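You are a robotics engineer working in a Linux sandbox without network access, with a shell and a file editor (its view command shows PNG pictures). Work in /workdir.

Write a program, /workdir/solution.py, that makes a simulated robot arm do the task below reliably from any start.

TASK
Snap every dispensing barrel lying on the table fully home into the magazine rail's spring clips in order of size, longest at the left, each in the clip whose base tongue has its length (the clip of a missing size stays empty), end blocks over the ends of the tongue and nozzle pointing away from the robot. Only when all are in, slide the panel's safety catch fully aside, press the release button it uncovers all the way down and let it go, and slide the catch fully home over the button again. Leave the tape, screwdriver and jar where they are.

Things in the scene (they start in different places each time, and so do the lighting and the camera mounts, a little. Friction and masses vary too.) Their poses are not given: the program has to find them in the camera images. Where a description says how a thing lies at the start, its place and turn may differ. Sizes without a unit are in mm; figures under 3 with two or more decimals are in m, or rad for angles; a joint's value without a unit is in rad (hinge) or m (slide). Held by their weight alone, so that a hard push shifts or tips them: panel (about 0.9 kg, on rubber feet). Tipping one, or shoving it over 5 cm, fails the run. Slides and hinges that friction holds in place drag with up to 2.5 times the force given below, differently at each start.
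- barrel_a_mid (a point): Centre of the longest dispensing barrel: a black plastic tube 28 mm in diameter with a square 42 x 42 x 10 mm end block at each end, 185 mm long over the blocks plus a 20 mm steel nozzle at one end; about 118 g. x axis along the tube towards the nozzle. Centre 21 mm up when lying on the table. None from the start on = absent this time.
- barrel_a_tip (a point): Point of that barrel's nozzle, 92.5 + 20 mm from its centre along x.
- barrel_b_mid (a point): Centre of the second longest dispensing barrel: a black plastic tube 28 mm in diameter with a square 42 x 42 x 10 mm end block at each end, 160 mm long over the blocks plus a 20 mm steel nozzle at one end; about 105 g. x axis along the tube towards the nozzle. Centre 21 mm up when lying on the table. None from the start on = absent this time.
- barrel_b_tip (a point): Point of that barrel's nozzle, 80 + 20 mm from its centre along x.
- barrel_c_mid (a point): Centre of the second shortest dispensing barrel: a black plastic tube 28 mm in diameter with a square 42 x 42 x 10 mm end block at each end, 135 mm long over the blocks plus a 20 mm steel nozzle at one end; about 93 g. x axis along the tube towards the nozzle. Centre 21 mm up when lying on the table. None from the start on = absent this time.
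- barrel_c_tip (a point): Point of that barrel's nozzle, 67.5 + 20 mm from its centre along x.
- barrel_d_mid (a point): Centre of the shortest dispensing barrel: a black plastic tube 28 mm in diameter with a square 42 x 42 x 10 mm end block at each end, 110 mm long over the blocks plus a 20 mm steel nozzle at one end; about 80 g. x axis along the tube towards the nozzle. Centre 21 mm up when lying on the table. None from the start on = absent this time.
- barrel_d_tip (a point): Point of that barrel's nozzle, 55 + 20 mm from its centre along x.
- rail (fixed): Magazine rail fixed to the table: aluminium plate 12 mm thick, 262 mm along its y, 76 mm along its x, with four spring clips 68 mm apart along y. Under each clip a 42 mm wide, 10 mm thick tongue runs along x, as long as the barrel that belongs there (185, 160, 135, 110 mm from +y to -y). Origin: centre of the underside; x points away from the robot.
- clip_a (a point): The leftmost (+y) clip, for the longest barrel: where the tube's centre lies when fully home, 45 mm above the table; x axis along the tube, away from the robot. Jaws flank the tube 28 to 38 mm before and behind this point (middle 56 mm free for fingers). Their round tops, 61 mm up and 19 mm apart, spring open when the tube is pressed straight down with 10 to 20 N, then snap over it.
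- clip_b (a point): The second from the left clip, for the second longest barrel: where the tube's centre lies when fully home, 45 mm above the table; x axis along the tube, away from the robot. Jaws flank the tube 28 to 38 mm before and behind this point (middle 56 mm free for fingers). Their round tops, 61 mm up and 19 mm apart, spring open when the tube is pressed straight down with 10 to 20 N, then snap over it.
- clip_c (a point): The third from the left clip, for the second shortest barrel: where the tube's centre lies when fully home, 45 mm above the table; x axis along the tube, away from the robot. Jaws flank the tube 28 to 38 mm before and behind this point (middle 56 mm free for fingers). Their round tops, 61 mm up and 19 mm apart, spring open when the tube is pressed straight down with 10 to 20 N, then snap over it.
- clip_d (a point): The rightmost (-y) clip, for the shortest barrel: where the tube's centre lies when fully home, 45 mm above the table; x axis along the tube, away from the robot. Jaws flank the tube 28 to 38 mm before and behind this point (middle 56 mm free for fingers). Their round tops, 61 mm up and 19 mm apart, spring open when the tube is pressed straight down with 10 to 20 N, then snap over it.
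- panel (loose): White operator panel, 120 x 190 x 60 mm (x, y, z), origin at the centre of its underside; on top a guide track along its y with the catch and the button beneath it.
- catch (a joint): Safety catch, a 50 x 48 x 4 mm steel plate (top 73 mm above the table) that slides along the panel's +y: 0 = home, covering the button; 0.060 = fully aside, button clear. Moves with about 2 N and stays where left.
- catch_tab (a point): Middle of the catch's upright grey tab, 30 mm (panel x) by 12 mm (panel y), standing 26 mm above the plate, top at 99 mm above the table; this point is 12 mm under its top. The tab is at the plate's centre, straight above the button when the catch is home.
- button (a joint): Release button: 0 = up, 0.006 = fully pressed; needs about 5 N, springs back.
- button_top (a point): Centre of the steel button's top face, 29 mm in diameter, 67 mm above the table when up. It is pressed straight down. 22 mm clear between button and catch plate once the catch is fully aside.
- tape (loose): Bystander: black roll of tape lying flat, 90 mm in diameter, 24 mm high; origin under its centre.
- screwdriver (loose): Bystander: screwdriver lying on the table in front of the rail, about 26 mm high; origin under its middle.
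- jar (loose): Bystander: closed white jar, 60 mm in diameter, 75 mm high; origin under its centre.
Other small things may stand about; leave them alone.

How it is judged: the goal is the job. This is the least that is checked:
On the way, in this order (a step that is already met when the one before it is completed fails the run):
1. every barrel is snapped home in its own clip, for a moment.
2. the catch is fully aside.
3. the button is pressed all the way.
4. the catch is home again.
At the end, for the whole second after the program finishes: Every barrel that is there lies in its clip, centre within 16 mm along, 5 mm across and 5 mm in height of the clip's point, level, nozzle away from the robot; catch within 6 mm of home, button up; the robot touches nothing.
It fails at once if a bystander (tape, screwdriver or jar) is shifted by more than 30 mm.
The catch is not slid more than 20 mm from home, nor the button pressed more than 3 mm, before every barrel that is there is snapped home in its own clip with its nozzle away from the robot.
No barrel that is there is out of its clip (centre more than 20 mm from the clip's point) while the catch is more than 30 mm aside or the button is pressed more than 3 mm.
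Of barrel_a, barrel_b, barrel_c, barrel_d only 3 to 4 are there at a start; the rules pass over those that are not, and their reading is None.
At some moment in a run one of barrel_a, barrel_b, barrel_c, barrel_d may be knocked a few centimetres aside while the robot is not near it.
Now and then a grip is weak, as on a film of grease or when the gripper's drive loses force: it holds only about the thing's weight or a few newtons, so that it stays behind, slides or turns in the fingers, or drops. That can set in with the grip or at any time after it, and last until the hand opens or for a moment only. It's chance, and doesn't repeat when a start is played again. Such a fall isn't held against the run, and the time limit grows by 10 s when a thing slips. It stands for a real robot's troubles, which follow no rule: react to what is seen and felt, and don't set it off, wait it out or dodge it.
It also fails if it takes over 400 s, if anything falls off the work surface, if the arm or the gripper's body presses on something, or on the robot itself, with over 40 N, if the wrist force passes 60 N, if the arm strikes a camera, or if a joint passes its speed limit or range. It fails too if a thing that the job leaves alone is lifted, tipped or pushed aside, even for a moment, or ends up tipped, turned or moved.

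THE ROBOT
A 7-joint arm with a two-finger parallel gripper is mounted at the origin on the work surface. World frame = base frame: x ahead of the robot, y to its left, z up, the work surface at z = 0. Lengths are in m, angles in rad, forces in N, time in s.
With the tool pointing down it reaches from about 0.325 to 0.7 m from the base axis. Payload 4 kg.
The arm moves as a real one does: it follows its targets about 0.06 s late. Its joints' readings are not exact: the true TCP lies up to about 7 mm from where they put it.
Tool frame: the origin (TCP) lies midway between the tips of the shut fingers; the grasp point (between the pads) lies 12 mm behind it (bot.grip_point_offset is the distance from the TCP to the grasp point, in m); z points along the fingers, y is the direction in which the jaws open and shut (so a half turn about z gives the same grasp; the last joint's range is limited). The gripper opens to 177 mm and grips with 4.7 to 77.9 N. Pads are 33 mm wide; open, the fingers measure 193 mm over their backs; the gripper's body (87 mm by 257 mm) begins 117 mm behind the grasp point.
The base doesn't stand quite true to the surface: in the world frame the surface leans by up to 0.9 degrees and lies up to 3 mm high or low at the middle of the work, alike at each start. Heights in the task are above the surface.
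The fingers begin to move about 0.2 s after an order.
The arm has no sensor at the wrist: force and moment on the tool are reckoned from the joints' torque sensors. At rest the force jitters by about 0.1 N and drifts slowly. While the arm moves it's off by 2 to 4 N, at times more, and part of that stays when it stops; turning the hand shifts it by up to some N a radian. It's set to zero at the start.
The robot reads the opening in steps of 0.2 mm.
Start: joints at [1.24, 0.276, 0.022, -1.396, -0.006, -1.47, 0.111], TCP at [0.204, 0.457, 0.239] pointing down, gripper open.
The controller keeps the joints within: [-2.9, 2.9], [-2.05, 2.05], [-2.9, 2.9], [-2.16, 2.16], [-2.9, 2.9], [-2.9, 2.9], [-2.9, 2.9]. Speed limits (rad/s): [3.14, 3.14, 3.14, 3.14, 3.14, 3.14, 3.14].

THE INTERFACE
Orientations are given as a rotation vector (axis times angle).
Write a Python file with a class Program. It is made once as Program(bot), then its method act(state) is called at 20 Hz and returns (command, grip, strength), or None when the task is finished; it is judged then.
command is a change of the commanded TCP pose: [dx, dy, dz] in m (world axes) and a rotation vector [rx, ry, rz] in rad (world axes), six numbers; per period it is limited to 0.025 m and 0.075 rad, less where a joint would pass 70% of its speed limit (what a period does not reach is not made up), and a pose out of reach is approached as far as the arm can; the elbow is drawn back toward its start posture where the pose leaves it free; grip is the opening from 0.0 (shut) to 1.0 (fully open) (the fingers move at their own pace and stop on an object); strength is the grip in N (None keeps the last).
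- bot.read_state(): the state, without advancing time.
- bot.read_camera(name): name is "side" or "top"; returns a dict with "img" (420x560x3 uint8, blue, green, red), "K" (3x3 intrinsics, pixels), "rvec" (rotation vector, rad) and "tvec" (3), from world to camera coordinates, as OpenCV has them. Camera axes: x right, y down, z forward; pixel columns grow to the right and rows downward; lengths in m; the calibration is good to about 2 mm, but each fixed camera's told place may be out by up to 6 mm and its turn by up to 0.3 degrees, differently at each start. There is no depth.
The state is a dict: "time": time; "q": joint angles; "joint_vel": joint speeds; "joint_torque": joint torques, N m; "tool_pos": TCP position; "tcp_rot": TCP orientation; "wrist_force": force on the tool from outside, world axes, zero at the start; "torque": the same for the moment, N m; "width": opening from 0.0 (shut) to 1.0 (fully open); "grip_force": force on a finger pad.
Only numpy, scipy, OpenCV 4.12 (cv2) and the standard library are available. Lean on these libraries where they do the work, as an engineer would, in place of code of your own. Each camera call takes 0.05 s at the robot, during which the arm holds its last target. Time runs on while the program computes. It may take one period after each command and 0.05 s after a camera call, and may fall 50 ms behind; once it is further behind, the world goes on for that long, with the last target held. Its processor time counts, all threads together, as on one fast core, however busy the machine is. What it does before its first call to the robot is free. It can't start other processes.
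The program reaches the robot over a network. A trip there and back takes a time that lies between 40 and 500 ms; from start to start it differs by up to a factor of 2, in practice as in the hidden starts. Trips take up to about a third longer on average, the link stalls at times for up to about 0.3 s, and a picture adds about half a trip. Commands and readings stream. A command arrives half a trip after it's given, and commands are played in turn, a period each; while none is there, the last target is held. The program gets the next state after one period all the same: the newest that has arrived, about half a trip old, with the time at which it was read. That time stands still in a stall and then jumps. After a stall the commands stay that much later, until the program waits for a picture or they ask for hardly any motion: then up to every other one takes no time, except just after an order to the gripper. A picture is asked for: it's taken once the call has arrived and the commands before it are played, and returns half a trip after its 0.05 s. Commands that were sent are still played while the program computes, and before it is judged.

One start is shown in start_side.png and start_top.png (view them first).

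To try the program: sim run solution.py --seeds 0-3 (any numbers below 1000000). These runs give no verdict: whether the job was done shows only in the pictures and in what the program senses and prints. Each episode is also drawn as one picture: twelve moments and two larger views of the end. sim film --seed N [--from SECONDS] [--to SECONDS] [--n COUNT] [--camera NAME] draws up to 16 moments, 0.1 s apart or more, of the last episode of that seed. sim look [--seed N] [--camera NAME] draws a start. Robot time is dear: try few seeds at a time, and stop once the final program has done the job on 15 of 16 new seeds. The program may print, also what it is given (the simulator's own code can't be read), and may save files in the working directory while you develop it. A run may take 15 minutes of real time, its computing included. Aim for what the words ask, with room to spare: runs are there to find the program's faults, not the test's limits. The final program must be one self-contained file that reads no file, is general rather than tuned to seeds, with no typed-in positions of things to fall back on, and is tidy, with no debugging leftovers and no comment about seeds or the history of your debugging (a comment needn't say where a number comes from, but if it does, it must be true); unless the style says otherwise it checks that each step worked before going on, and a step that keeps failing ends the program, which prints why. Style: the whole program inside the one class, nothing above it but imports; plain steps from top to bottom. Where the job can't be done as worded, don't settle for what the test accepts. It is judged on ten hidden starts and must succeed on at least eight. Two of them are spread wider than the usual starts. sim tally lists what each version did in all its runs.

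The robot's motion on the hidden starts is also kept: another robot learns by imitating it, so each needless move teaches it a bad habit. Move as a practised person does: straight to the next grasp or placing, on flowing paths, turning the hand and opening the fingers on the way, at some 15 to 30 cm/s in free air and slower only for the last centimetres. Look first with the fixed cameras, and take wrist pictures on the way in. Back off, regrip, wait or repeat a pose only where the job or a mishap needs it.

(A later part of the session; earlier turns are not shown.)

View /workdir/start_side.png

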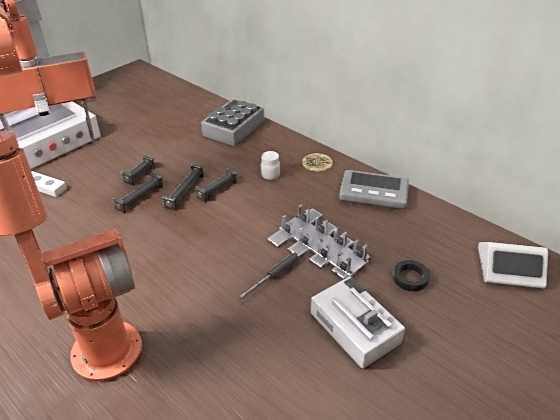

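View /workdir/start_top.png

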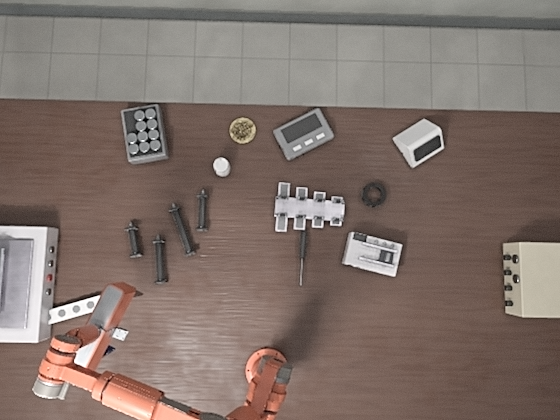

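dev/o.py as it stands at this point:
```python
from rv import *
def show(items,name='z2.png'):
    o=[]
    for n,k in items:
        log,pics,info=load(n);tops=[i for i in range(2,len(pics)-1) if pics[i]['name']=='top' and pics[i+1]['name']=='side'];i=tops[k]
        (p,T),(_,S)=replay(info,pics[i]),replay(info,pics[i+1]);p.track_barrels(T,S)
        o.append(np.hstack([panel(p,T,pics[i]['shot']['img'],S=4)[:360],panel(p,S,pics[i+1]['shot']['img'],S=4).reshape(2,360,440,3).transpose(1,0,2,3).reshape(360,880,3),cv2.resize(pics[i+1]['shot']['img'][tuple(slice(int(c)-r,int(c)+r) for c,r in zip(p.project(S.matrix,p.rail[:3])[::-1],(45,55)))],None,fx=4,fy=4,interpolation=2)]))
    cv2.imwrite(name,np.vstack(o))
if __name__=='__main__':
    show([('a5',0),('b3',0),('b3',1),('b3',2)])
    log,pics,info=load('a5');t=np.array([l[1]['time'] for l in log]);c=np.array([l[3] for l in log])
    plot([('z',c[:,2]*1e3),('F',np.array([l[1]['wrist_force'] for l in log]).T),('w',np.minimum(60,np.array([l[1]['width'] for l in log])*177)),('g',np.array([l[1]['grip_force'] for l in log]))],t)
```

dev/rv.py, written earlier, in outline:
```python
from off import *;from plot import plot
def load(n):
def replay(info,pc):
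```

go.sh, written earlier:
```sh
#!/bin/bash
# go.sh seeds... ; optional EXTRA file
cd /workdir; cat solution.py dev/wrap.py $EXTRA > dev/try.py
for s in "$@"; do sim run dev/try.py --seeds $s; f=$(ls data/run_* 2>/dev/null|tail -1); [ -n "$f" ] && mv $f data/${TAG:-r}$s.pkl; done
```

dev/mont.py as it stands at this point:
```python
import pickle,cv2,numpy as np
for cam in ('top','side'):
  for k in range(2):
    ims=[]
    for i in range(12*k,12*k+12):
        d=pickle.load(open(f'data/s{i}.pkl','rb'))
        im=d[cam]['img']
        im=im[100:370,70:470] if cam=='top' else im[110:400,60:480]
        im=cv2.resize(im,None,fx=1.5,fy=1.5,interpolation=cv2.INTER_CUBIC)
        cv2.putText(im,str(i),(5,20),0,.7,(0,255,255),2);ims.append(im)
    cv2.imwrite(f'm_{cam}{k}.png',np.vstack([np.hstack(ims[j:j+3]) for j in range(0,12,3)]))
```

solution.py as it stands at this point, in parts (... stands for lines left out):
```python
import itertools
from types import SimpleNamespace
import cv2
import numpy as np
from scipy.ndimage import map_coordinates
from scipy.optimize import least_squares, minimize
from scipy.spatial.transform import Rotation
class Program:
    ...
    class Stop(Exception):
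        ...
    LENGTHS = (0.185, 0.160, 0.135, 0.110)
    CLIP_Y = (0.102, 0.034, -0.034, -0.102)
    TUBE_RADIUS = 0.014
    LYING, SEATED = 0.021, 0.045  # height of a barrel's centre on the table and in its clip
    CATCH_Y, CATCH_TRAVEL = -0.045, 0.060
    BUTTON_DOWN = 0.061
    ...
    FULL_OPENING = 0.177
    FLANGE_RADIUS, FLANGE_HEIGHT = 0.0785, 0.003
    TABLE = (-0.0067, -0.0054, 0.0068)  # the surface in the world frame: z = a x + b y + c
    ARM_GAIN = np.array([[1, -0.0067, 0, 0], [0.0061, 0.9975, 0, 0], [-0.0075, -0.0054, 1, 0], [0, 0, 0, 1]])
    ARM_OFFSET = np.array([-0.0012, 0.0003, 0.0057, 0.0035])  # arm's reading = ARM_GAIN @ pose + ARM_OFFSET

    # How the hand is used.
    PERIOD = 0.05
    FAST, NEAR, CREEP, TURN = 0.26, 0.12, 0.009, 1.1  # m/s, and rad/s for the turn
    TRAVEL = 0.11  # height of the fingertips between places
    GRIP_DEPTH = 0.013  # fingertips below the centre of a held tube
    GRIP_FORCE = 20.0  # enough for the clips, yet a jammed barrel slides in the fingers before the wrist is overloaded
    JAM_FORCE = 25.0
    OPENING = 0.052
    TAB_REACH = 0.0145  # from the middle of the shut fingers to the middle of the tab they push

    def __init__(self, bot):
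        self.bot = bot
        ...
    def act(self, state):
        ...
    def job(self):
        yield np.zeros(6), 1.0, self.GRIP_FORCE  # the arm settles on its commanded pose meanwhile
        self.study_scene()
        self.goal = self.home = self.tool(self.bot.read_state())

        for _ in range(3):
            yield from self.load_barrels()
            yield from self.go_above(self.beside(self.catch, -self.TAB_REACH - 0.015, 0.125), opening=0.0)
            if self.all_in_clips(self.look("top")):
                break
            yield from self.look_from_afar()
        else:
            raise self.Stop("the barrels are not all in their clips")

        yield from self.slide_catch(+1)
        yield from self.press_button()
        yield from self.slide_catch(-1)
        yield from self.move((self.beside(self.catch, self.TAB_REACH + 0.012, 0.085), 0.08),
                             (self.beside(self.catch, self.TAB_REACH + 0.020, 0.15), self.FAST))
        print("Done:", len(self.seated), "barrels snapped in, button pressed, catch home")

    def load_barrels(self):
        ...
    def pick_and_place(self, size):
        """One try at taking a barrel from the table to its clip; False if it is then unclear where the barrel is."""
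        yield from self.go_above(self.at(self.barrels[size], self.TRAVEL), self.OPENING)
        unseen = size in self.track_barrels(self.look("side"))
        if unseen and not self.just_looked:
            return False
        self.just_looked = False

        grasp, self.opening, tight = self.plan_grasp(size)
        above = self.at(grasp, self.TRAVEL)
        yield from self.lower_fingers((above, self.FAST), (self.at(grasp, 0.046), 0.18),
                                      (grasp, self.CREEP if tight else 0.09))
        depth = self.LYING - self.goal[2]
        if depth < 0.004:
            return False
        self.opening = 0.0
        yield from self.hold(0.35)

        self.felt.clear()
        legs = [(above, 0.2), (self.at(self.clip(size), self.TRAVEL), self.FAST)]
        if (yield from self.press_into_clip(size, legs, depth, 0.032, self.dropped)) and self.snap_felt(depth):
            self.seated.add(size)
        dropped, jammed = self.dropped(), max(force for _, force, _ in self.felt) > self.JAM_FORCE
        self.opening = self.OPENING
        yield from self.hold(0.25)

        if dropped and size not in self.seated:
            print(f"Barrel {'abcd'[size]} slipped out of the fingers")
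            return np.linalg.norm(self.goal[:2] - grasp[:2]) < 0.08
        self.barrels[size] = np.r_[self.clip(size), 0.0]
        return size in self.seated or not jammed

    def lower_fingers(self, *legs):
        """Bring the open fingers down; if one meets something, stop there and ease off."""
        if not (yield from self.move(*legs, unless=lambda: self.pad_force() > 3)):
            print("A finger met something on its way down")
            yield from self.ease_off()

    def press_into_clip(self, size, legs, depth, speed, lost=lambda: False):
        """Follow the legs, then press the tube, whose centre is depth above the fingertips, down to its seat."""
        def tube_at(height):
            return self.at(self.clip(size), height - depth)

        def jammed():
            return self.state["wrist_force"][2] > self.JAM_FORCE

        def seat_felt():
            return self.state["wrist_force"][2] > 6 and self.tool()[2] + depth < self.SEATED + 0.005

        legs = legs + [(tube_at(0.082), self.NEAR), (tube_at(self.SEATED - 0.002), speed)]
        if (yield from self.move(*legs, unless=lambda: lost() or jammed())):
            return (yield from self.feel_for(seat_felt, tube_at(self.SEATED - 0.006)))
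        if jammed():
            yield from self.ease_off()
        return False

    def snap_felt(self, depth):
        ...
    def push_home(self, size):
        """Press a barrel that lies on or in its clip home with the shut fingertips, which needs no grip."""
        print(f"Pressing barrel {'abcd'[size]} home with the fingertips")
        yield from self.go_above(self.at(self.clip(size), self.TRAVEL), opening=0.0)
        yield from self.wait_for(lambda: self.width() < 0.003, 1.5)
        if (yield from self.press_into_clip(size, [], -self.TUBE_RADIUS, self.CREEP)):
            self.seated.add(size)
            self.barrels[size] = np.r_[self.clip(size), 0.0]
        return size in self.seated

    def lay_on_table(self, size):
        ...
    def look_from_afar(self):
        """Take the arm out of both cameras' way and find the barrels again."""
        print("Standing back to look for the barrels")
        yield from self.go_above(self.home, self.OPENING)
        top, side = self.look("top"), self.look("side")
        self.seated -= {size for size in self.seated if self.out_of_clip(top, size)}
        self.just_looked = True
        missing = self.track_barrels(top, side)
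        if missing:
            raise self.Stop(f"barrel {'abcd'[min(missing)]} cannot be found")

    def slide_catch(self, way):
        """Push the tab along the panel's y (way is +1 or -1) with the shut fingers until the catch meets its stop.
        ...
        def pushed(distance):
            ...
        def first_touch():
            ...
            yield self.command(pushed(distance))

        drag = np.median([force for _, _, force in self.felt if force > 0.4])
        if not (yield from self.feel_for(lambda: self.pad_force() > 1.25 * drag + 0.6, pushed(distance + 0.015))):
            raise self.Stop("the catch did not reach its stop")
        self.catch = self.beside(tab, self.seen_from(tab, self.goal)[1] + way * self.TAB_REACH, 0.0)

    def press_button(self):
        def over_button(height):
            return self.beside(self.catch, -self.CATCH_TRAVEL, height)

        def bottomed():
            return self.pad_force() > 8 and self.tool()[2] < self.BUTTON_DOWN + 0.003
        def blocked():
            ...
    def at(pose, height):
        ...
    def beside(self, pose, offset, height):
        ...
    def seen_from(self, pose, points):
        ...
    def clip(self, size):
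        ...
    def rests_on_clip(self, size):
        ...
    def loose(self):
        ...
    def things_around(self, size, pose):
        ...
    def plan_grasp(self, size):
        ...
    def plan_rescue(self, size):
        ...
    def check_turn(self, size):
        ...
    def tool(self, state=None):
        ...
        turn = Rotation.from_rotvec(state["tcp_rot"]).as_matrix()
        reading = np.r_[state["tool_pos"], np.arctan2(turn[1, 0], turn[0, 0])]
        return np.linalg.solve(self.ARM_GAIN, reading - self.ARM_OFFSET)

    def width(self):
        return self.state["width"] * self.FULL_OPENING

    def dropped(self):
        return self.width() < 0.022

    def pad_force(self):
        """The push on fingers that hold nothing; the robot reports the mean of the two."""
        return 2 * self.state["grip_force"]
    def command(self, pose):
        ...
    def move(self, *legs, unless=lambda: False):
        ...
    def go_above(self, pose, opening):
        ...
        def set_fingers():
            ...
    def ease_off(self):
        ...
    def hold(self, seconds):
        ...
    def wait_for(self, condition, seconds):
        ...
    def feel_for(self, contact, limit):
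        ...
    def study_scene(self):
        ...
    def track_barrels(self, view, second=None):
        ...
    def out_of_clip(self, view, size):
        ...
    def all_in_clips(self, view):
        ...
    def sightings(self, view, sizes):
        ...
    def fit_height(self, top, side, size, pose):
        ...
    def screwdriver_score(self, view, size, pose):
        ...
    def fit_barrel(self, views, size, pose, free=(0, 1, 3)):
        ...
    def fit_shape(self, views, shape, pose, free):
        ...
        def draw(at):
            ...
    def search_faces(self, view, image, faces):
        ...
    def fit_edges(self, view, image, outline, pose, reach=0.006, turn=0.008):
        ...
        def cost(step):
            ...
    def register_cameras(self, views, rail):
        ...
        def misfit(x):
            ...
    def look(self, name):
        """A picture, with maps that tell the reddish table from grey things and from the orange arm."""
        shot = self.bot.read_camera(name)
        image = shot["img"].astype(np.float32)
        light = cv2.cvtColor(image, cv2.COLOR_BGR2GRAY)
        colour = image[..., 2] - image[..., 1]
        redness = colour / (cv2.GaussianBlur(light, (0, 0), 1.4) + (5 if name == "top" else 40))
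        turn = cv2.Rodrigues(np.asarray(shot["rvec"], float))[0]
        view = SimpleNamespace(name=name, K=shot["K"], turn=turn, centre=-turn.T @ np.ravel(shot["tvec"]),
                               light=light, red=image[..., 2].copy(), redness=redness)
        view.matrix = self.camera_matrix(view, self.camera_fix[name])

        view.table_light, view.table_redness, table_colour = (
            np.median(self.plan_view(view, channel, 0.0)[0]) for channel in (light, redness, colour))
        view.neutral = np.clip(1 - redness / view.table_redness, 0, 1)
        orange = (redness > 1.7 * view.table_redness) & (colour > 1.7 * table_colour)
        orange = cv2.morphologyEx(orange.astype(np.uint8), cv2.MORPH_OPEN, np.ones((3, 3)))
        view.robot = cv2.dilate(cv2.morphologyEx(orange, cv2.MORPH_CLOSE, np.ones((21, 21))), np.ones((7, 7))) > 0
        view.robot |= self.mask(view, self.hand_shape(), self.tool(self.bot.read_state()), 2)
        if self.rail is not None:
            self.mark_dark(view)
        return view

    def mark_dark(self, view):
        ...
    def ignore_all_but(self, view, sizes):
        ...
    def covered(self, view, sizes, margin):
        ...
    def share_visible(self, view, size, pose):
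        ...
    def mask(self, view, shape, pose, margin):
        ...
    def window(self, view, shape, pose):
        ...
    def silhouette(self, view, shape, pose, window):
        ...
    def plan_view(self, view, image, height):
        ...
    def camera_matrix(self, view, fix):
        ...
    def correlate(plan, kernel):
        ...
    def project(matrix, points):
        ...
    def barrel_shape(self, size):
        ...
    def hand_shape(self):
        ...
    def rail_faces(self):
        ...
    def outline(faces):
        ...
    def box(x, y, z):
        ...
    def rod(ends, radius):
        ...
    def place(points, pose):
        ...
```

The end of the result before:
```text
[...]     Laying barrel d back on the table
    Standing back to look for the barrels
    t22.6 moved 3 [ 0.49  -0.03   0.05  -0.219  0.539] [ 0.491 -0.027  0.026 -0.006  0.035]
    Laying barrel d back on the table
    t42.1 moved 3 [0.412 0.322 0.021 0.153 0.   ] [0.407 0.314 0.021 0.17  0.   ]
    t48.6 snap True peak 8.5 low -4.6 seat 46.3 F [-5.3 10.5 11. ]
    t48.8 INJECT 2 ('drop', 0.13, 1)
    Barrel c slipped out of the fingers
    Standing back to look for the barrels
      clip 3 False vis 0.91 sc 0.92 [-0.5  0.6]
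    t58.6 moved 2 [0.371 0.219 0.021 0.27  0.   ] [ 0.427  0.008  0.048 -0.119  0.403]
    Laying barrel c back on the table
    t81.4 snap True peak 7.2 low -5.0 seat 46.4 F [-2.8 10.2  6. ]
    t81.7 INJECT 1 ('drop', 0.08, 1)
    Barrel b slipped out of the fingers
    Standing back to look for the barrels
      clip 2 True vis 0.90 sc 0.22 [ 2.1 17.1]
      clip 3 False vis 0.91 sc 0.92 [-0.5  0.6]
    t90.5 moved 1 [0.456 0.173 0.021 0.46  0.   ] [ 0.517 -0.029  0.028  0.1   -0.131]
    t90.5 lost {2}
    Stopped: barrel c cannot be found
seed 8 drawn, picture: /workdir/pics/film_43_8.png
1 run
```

```bash
cd /workdir; cat > dev/p.py <<'E'
from o import *
show([('a5',0),('b8',0),('b8',1),('b8',2),('b8',3)])
rows=[]
ims=[]
for n in('a5','b8'):
    log,pics,info=load(n);log=log[2:];t=np.array([l[1]['time'] for l in log]);c=np.array([l[3] for l in log]);g=np.array([l[2] for l in log])
    plot([('z',c[:,2]*1e3),('err',np.clip((c-g)[:,:3].T*1e3,-15,15)),('F',np.array([l[1]['wrist_force'] for l in log]).T),('w',np.minimum(60,np.array([l[1]['width'] for l in log])*177))],t);ims.append(cv2.imread('z1.png'))
    print(info['rail'],info['fix'])
cv2.imwrite('z1.png',np.vstack(ims))
E
python3 dev/p.py
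```

View /workdir/z2.png

View /workdir/z1.png

```text
[ 0.559 -0.078  0.    -0.067] {'top': array([ 0.001,  0.   , -0.001,  0.   , -0.001, -0.001]), 'side': array([ 0.001,  0.   ,  0.001,  0.   , -0.002,  0.   ])}
[ 0.511 -0.028  0.     0.081] {'top': array([-0.   ,  0.   ,  0.001, -0.   ,  0.   , -0.001]), 'side': array([-0.002,  0.002, -0.001,  0.001,  0.003,  0.002])}
```

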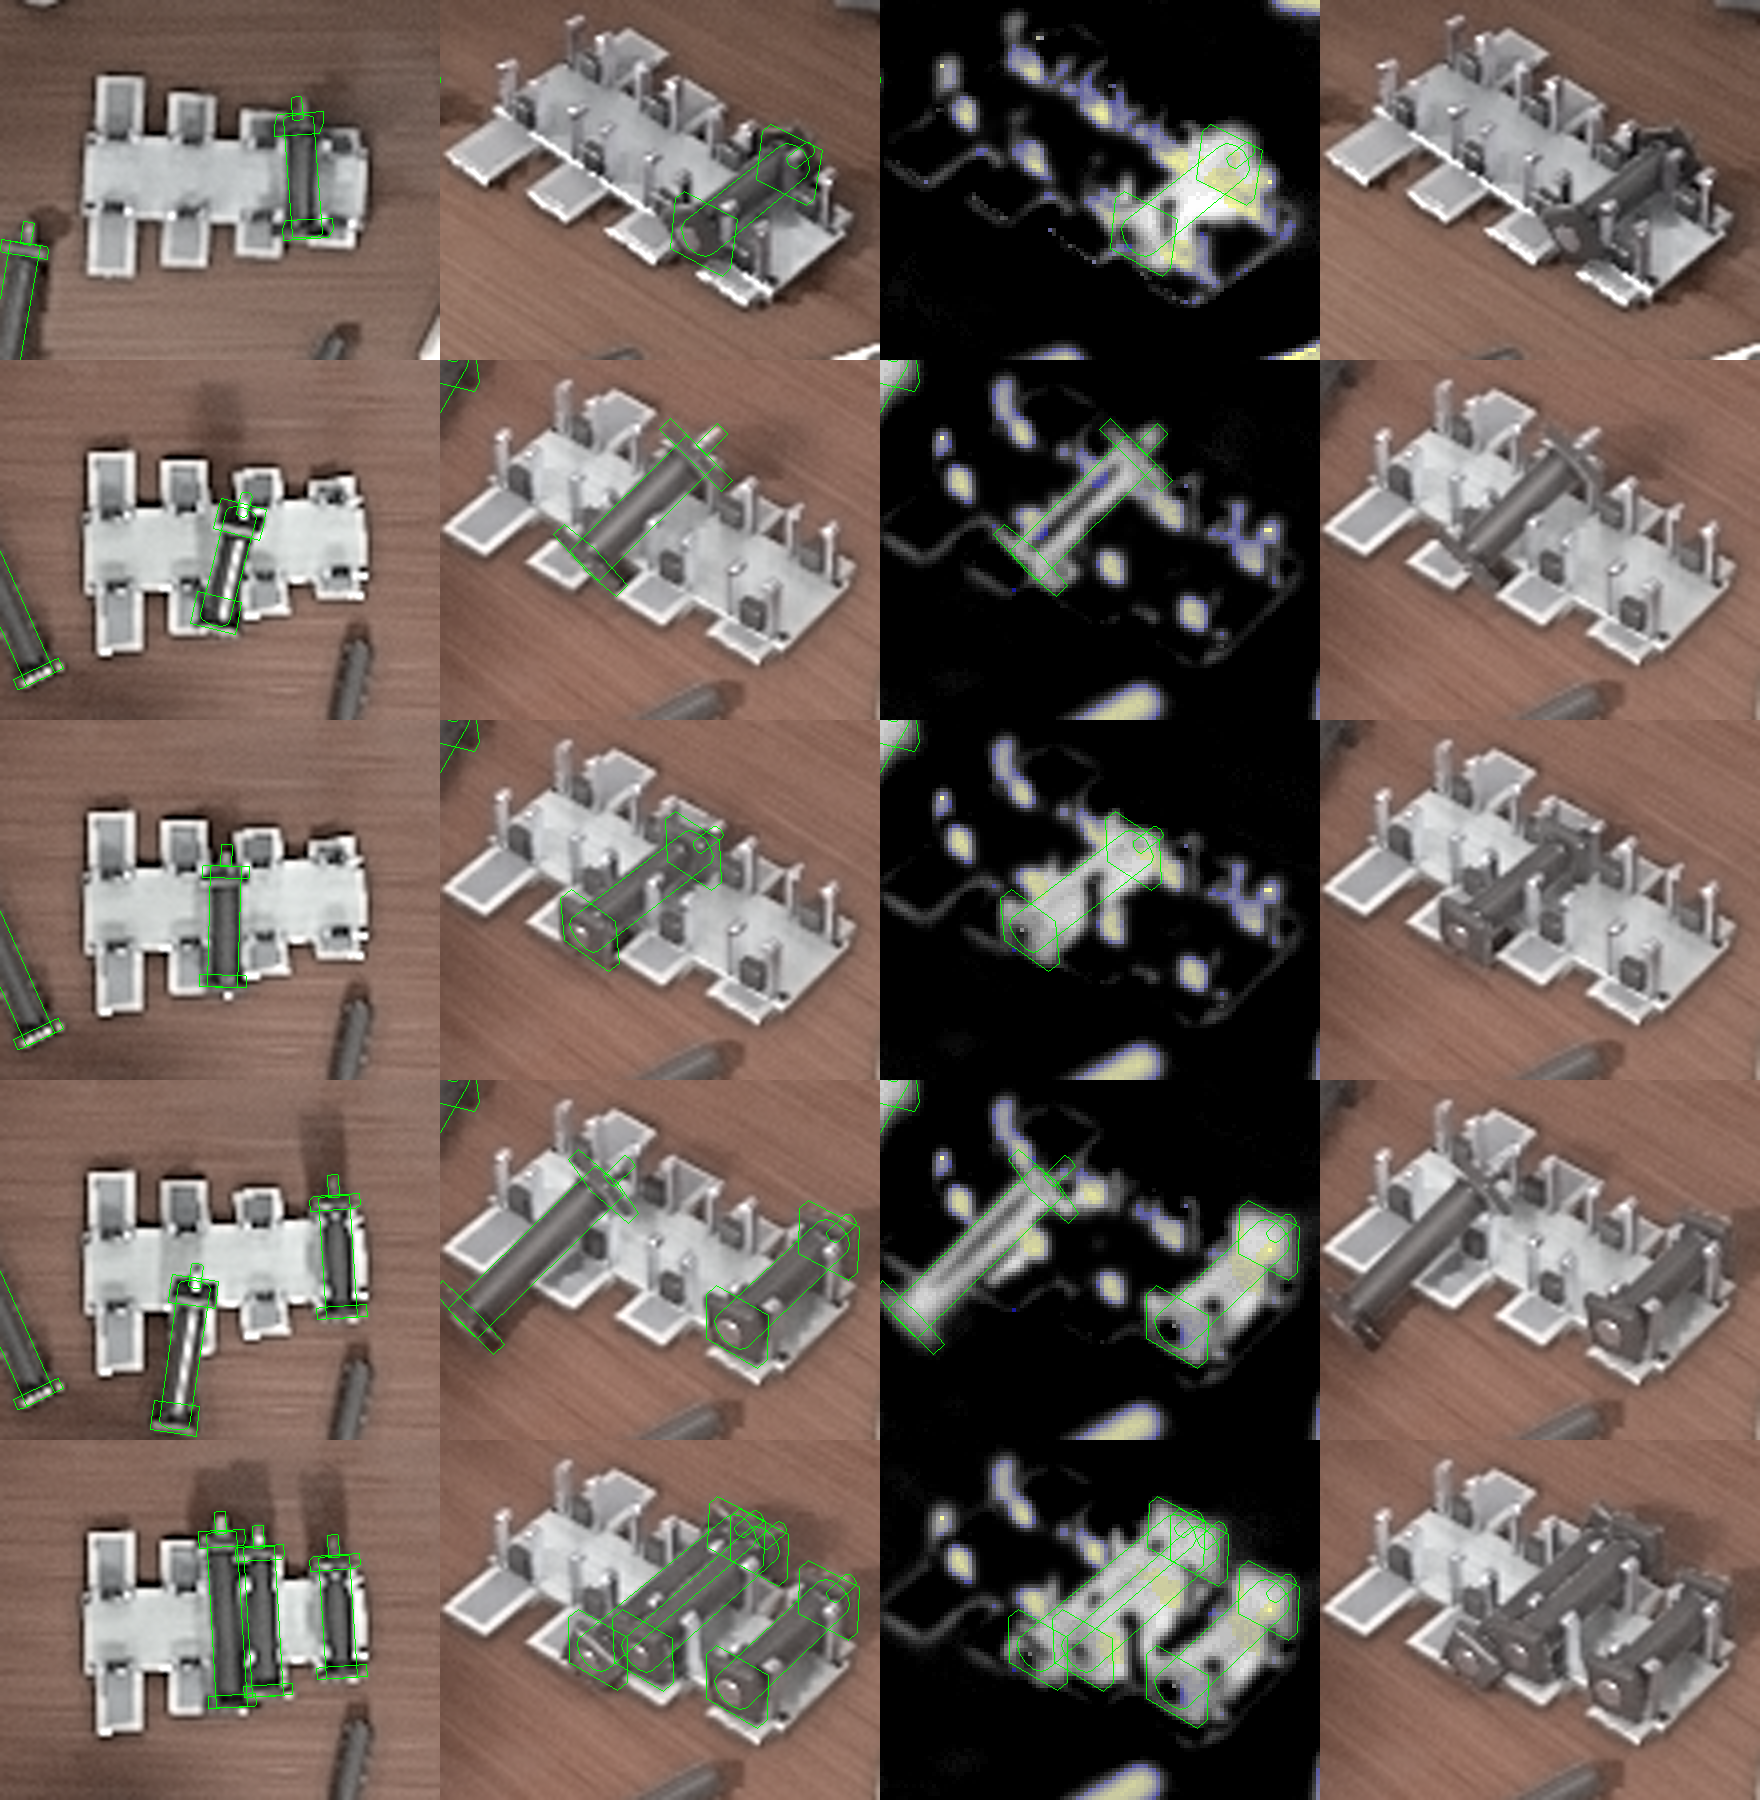

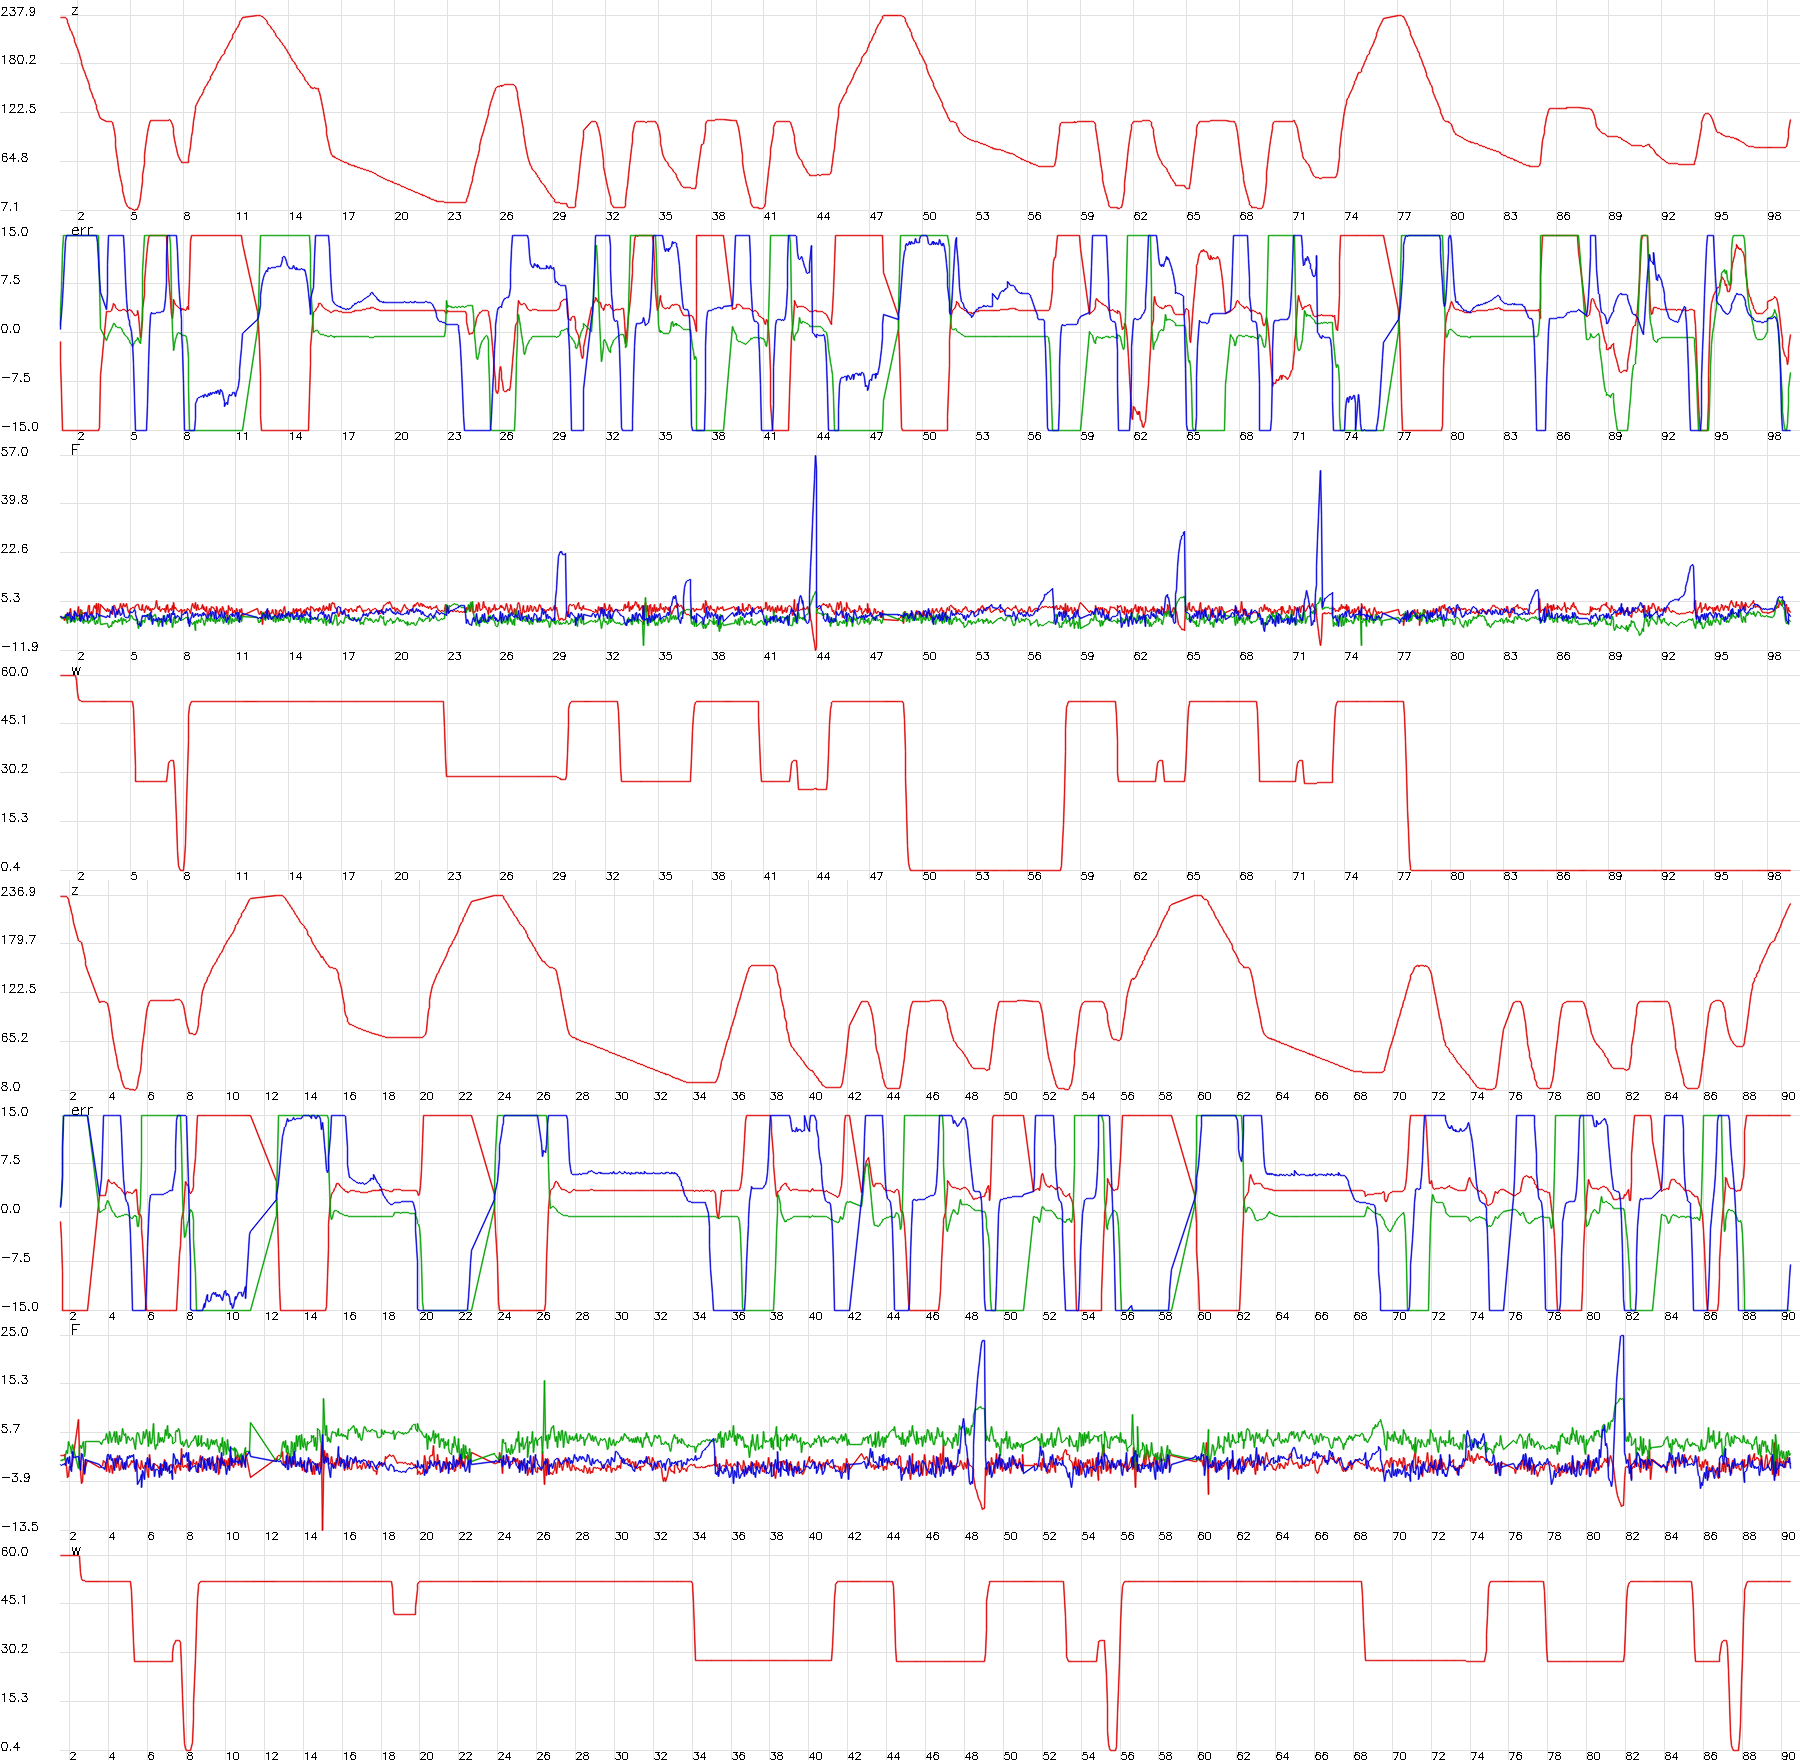

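```bash
cd /workdir; python3 - <<'E'
import sys;sys.path.insert(0,'dev')
from rv import *
log,pics,info=load('r7')
for l in log[:14]: print(round(l[1]['time'],2),l[3]*1e3,None if l[2] is None else l[2]*1e3)
for p in pics[:2]:print(p['st']['time'],p['st']['tool_pos']*1e3)
for n in('r7','r0','r17','a5','b8'):
    log,_,_=load(n);print(sorted({round(l[1]['width']*177,1) for l in log if l[1]['grip_force']>15 and 'press_into_clip' in l[0]}))
E
```

```text
0.0 [ 204.719  456.756  235.134 1152.305] None
0.0 [ 204.719  456.756  235.134 1152.305] [ 204.881  456.519  235.068 1151.406]
1.07 [ 204.682  456.792  235.167 1152.345] [ 205.725  455.312  234.65  1147.201]
1.13 [ 204.704  456.784  235.165 1152.327] [ 207.763  452.396  233.639 1137.046]
1.18 [ 204.699  456.787  235.161 1152.394] [ 211.346  447.272  231.863 1119.199]
1.23 [ 204.7    456.79   235.17  1152.365] [ 216.473  439.939  229.321 1093.659]
1.27 [ 204.709  456.783  235.337 1152.287] [ 222.795  430.898  226.186 1062.17 ]
1.27 [ 204.709  456.783  235.337 1152.287] [ 229.775  420.917  222.726 1027.403]
1.27 [ 204.709  456.783  235.337 1152.287] [236.941 410.668 219.173 991.708]
1.43 [ 212.676  446.686  233.713 1121.763] [244.106 400.42  215.62  956.014]
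1.48 [ 216.718  443.639  233.666 1106.729] [251.272 390.172 212.067 920.319]
1.53 [ 218.827  442.697  233.632 1098.337] [258.438 379.923 208.514 884.624]
1.57 [ 218.159  443.324  231.781 1095.472] [265.604 369.675 204.961 848.93 ]
1.62 [ 219.745  436.922  228.552 1082.302] [272.77  359.427 201.408 813.235]
0.2333 [200.419 457.203 236.859]
0.4833 [200.437 457.185 236.859]
[27.5, 27.7]
[27.5]
[27.5]
[25.0, 25.2, 26.8, 27.0, 27.5]
[27.5]
```

```bash
cd /workdir; python3 - <<'E'
s=open('solution.py').read()
def R(a,b):
    global s
    assert s.count(a)==1,a
    s=s.replace(a,b)
R('''        yield np.zeros(6), 1.0, self.GRIP_FORCE  # the arm settles on its commanded pose meanwhile
''','''        # The readings only match the commanded pose once some motion has been ordered.
        for _ in range(2):
            yield np.array([0, 0, 0.0002, 0, 0, 0]), 1.0, self.GRIP_FORCE
''')
R("GRIP_FORCE = 20.0","GRIP_FORCE = 17.0")
R('''        if (yield from self.press_into_clip(size, legs, depth, 0.032, self.dropped)) and self.snap_felt(depth):
            self.seated.add(size)
''','''        pressed = yield from self.press_into_clip(size, legs, depth, 0.032, self.slid_to_tips)
        if self.slid_to_tips() and not pressed and not self.dropped():
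            print(f"Barrel {'abcd'[size]} slid in the fingers")
            depth = 0.0
            pressed = yield from self.press_into_clip(size, self.legs_to_clip(size), depth, self.CREEP, self.dropped)
        if pressed and self.snap_felt(depth):
            self.seated.add(size)
''')
R('''        legs = [(above, 0.2), (self.at(self.clip(size), self.TRAVEL), self.FAST)]
        pressed = yield from self.press_into_clip(size, legs, depth,''','''        pressed = yield from self.press_into_clip(size, depth,''')
R("size, self.legs_to_clip(size), depth","size, depth")
R("self.press_into_clip(size, [], -self","self.press_into_clip(size, -self")
R('''    def press_into_clip(self, size, legs, depth, speed, lost=lambda: False):
        """Follow the legs, then press the tube, whose centre is depth above the fingertips, down to its seat."""''','''    def press_into_clip(self, size, depth, speed, lost=lambda: False):
        """Go to the clip and press the tube, whose centre is depth above the fingertips, down until its seat is felt."""''')
R('''        legs = legs + [(tube_at(0.082), self.NEAR), (tube_at(self.SEATED - 0.002), speed)]
''','''        legs = [(tube_at(self.SEATED - 0.0015), speed)]
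        elsewhere = np.linalg.norm(self.goal[:2] - self.clip(size)[:2]) > 0.002
        if elsewhere or self.goal[2] + depth > 0.082:
            legs.insert(0, (tube_at(0.082), self.NEAR))
        if elsewhere:
            legs[:0] = [(self.at(self.goal, self.TRAVEL), 0.2), (self.at(self.clip(size), self.TRAVEL), self.FAST)]
''')
R('''    def dropped(self):''','''    def slid_to_tips(self):
        """Whether the pads have lost the tube's widest line; it can then no longer slide back up between them."""
        return self.width() < 0.0271

    def dropped(self):''')
R('''        self.seated -= {size for size in self.seated if self.out_of_clip(top, size)}
        self.just_looked = True
        missing = self.track_barrels(top, side)
''','''        self.just_looked = True
        missing = self.track_barrels(top, side)
        unseated = {size for size in self.seated if self.out_of_clip(top, size)}
        if unseated:
            self.seated -= unseated
            missing = self.track_barrels(top, side)
''')
R('''        view.robot |= self.mask(view, self.hand_shape(), self.tool(self.bot.read_state()), 2)
''','''        hand = self.tool(self.bot.read_state())
        view.robot |= self.mask(view, self.hand_shape(), hand, 2)
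        if self.goal is not None and abs(hand - self.goal)[:3].max() > 0.01:
            self.goal = hand  # the controller does not make up motion that it could not follow
''')
open('solution.py','w').write(s)
E
dev/go.sh 100 101 102 103; cat > dev/q.py <<'E'
from rv import *
for n in sys.argv[1:]:
    log,pics,info=load(n);e=[(l[3]-l[2])*1e3 for l in log if l[2] is not None and 'press_button' in l[0]];print(n,e[-1],[ (p['name'],) for p in pics].__len__())
E
python3 dev/q.py r100 r101 r102 r103
```

```text
seed 100: ran (51.55 s, 0.67 s of it while the program computed)
  peaks (forces smoothed over 0.04 s; joint_speed as a share of its limit): {'wrist_N': 20.93, 'joint_speed': 0.21}
  printed:
    t10.0 snap True peak 10.1 low -1.9 seat 42.8 F [-3.9  0.6  8. ]
    t17.9 snap True peak 9.6 low -1.9 seat 44.8 F [-1.1  0.7  6.6]
    t28.2 snap True peak 11.0 low -1.0 seat 44.4 F [-3.3  1.   6.4]
    t35.7 snap True peak 8.1 low -3.9 seat 44.4 F [-4.   5.7  7.9]
      clip 1 False vis 0.89 sc 0.92 [0.9 2.8]
      clip 0 False vis 0.88 sc 0.90 [3.3 2.4]
      clip 2 False vis 0.89 sc 0.88 [2.4 2.1]
      clip 3 False vis 0.90 sc 0.84 [4.  3.5]
    t43.1 catch touch -4.9 drag 2.1 stop 53.6 end 58.2 F 3.8
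      button z 61.3 F 8.3
    t49.2 catch touch 3.0 drag 2.2 stop 62.6 end 63.1 F 3.4
    Done: 4 barrels snapped in, button pressed, catch home
seed 100 drawn, picture: /workdir/pics/film_44_100.png
1 run
seed 101: ran (50.68 s, 0.69 s of it while the program computed)
  peaks (forces smoothed over 0.04 s; joint_speed as a share of its limit): {'wrist_N': 11.36, 'joint_speed': 0.25}
  printed:
    t10.2 snap True peak 8.8 low -3.1 seat 42.9 F [-0.8 -2.1  7. ]
    t20.8 snap True peak 8.8 low -3.1 seat 44.2 F [-1.2 -1.6  6.2]
    t28.2 snap True peak 5.5 low -4.0 seat 44.7 F [-1.5 -1.1  6.7]
    t35.9 snap True peak 8.3 low -4.0 seat 44.6 F [-1.   2.9  6.3]
      clip 1 False vis 0.95 sc 0.86 [3.8 2.3]
      clip 0 False vis 0.91 sc 0.87 [4.  3.3]
      clip 2 False vis 0.92 sc 0.89 [3.1 1.1]
      clip 3 False vis 0.94 sc 0.92 [3.  0.9]
    t41.7 catch touch -2.8 drag 3.6 stop 54.7 end 56.7 F 5.2
      button z 61.3 F 8.3
    t48.4 catch touch 1.7 drag 3.5 stop 61.6 end 64.4 F 5.2
    Done: 4 barrels snapped in, button pressed, catch home
seed 101 drawn, picture: /workdir/pics/film_45_101.png
1 run
seed 102: ran (45.43 s, 0.73 s of it while the program computed)
  peaks (forces smoothed over 0.04 s; joint_speed as a share of its limit): {'wrist_N': 16.82, 'joint_speed': 0.19}
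  printed:
    t10.3 snap True peak 8.1 low -3.3 seat 42.6 F [-0.8  0.7  7.5]
    t13.2 moved 1 [0.487 0.326 0.021 0.473 0.   ] [0.52  0.359 0.021 0.487 0.   ]
    t20.8 snap True peak 8.3 low -3.2 seat 42.2 F [-3.   4.2  7.6]
    t29.8 snap True peak 7.2 low -4.8 seat 44.6 F [-1.6  4.5  8.1]
      clip 1 False vis 0.92 sc 0.93 [0.2 2.2]
      clip 0 False vis 0.89 sc 0.95 [-1.9  0.9]
      clip 3 False vis 0.91 sc 0.88 [6.1 1.7]
    t36.4 catch touch -3.0 drag 3.8 stop 56.3 end 57.4 F 5.8
      button z 61.3 F 8.2
    t43.1 catch touch 0.6 drag 3.7 stop 60.8 end 64.0 F 6.4
    Done: 3 barrels snapped in, button pressed, catch home
seed 102 drawn, picture: /workdir/pics/film_46_102.png
1 run
seed 103: ran (52.06 s, 0.77 s of it while the program computed)
  peaks (forces smoothed over 0.04 s; joint_speed as a share of its limit): {'wrist_N': 19.55, 'joint_speed': 0.27}
  printed:
    t10.7 snap True peak 8.3 low -5.8 seat 42.5 F [-4.1 -3.6  6.8]
    t20.9 snap True peak 6.9 low -4.2 seat 44.3 F [-2.3 -3.   6.5]
    t28.6 snap True peak 6.8 low -4.3 seat 44.9 F [-1.3 -3.   6.1]
    t36.5 snap True peak 6.4 low -3.6 seat 44.1 F [-3.  -0.9  6.7]
      clip 0 False vis 0.61 sc 0.94 [ 1.2 -0.6]
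      clip 1 False vis 0.74 sc 0.94 [-1.2  0. ]
      clip 2 False vis 0.88 sc 0.93 [2.5 0.4]
      clip 3 False vis 0.90 sc 0.93 [ 0.7 -1.3]
    t42.8 catch touch -2.8 drag 2.2 stop 56.8 end 57.2 F 3.6
      button z 61.2 F 8.1
    t49.7 catch touch 0.9 drag 2.1 stop 60.9 end 63.5 F 4.1
    Done: 4 barrels snapped in, button pressed, catch home
seed 103 drawn, picture: /workdir/pics/film_47_103.png
1 run
r100 [ 0.239 -0.319  1.648  0.844] 7
r101 [ 0.382 -0.125  1.275  0.64 ] 7
r102 [ 0.423 -0.145  1.33   0.706] 6
r103 [ 0.182 -0.06   1.174  0.59 ] 7
```

```bash
cd /workdir; cat > dev/r.py <<'E'
from rv import *
def patch(p,v,img,q,z):
    X,Y=np.meshgrid(np.arange(-.125,.125,.0005)+.00025,np.arange(-.035,.035,.0005))
    return cv2.remap(img,p.project(v.matrix,p.place(np.dstack([X,Y,0*X]),p.at(q,z))).astype('f4'),None,cv2.INTER_CUBIC).astype('f4')
A={}
for i in range(24):
    d=pickle.load(open(f'data/s{i}.pkl','rb'));p=Program(Bot(d));p.study_scene();T=p.look('top')
    for z,q in p.barrels.items():A.setdefault((0,z),[]).append(patch(p,T,d['top']['img'],q,.038))
for n in sys.argv[1:]:
    log,pics,info=load(n);p,T=replay(info,pics[-1])
    for z in p.barrels:A.setdefault((1,z),[]).append(patch(p,T,pics[-1]['shot']['img'],p.clip(z),.062))
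def fin(im,z):
    im=np.uint8(np.clip(im*1.6-30,0,255));h=Program.LENGTHS[z]*1000
    for x in(-h,20-h,h-20,h,h+40):cv2.line(im,(int(250+x),0),(int(250+x),22),(0,255,0))
    return im
cols=[np.vstack([fin(np.mean(A[k,z],0),z) for z in range(4)]) for k in(0,1)]
cols.append(np.vstack([fin(a,3) for a in A[1,3][:4]]))
cv2.imwrite('z1.png',cv2.resize(np.hstack(cols),None,fx=1.3,fy=1.3))
E
python3 dev/r.py r100 r101 r102 r103
```

View /workdir/z1.png

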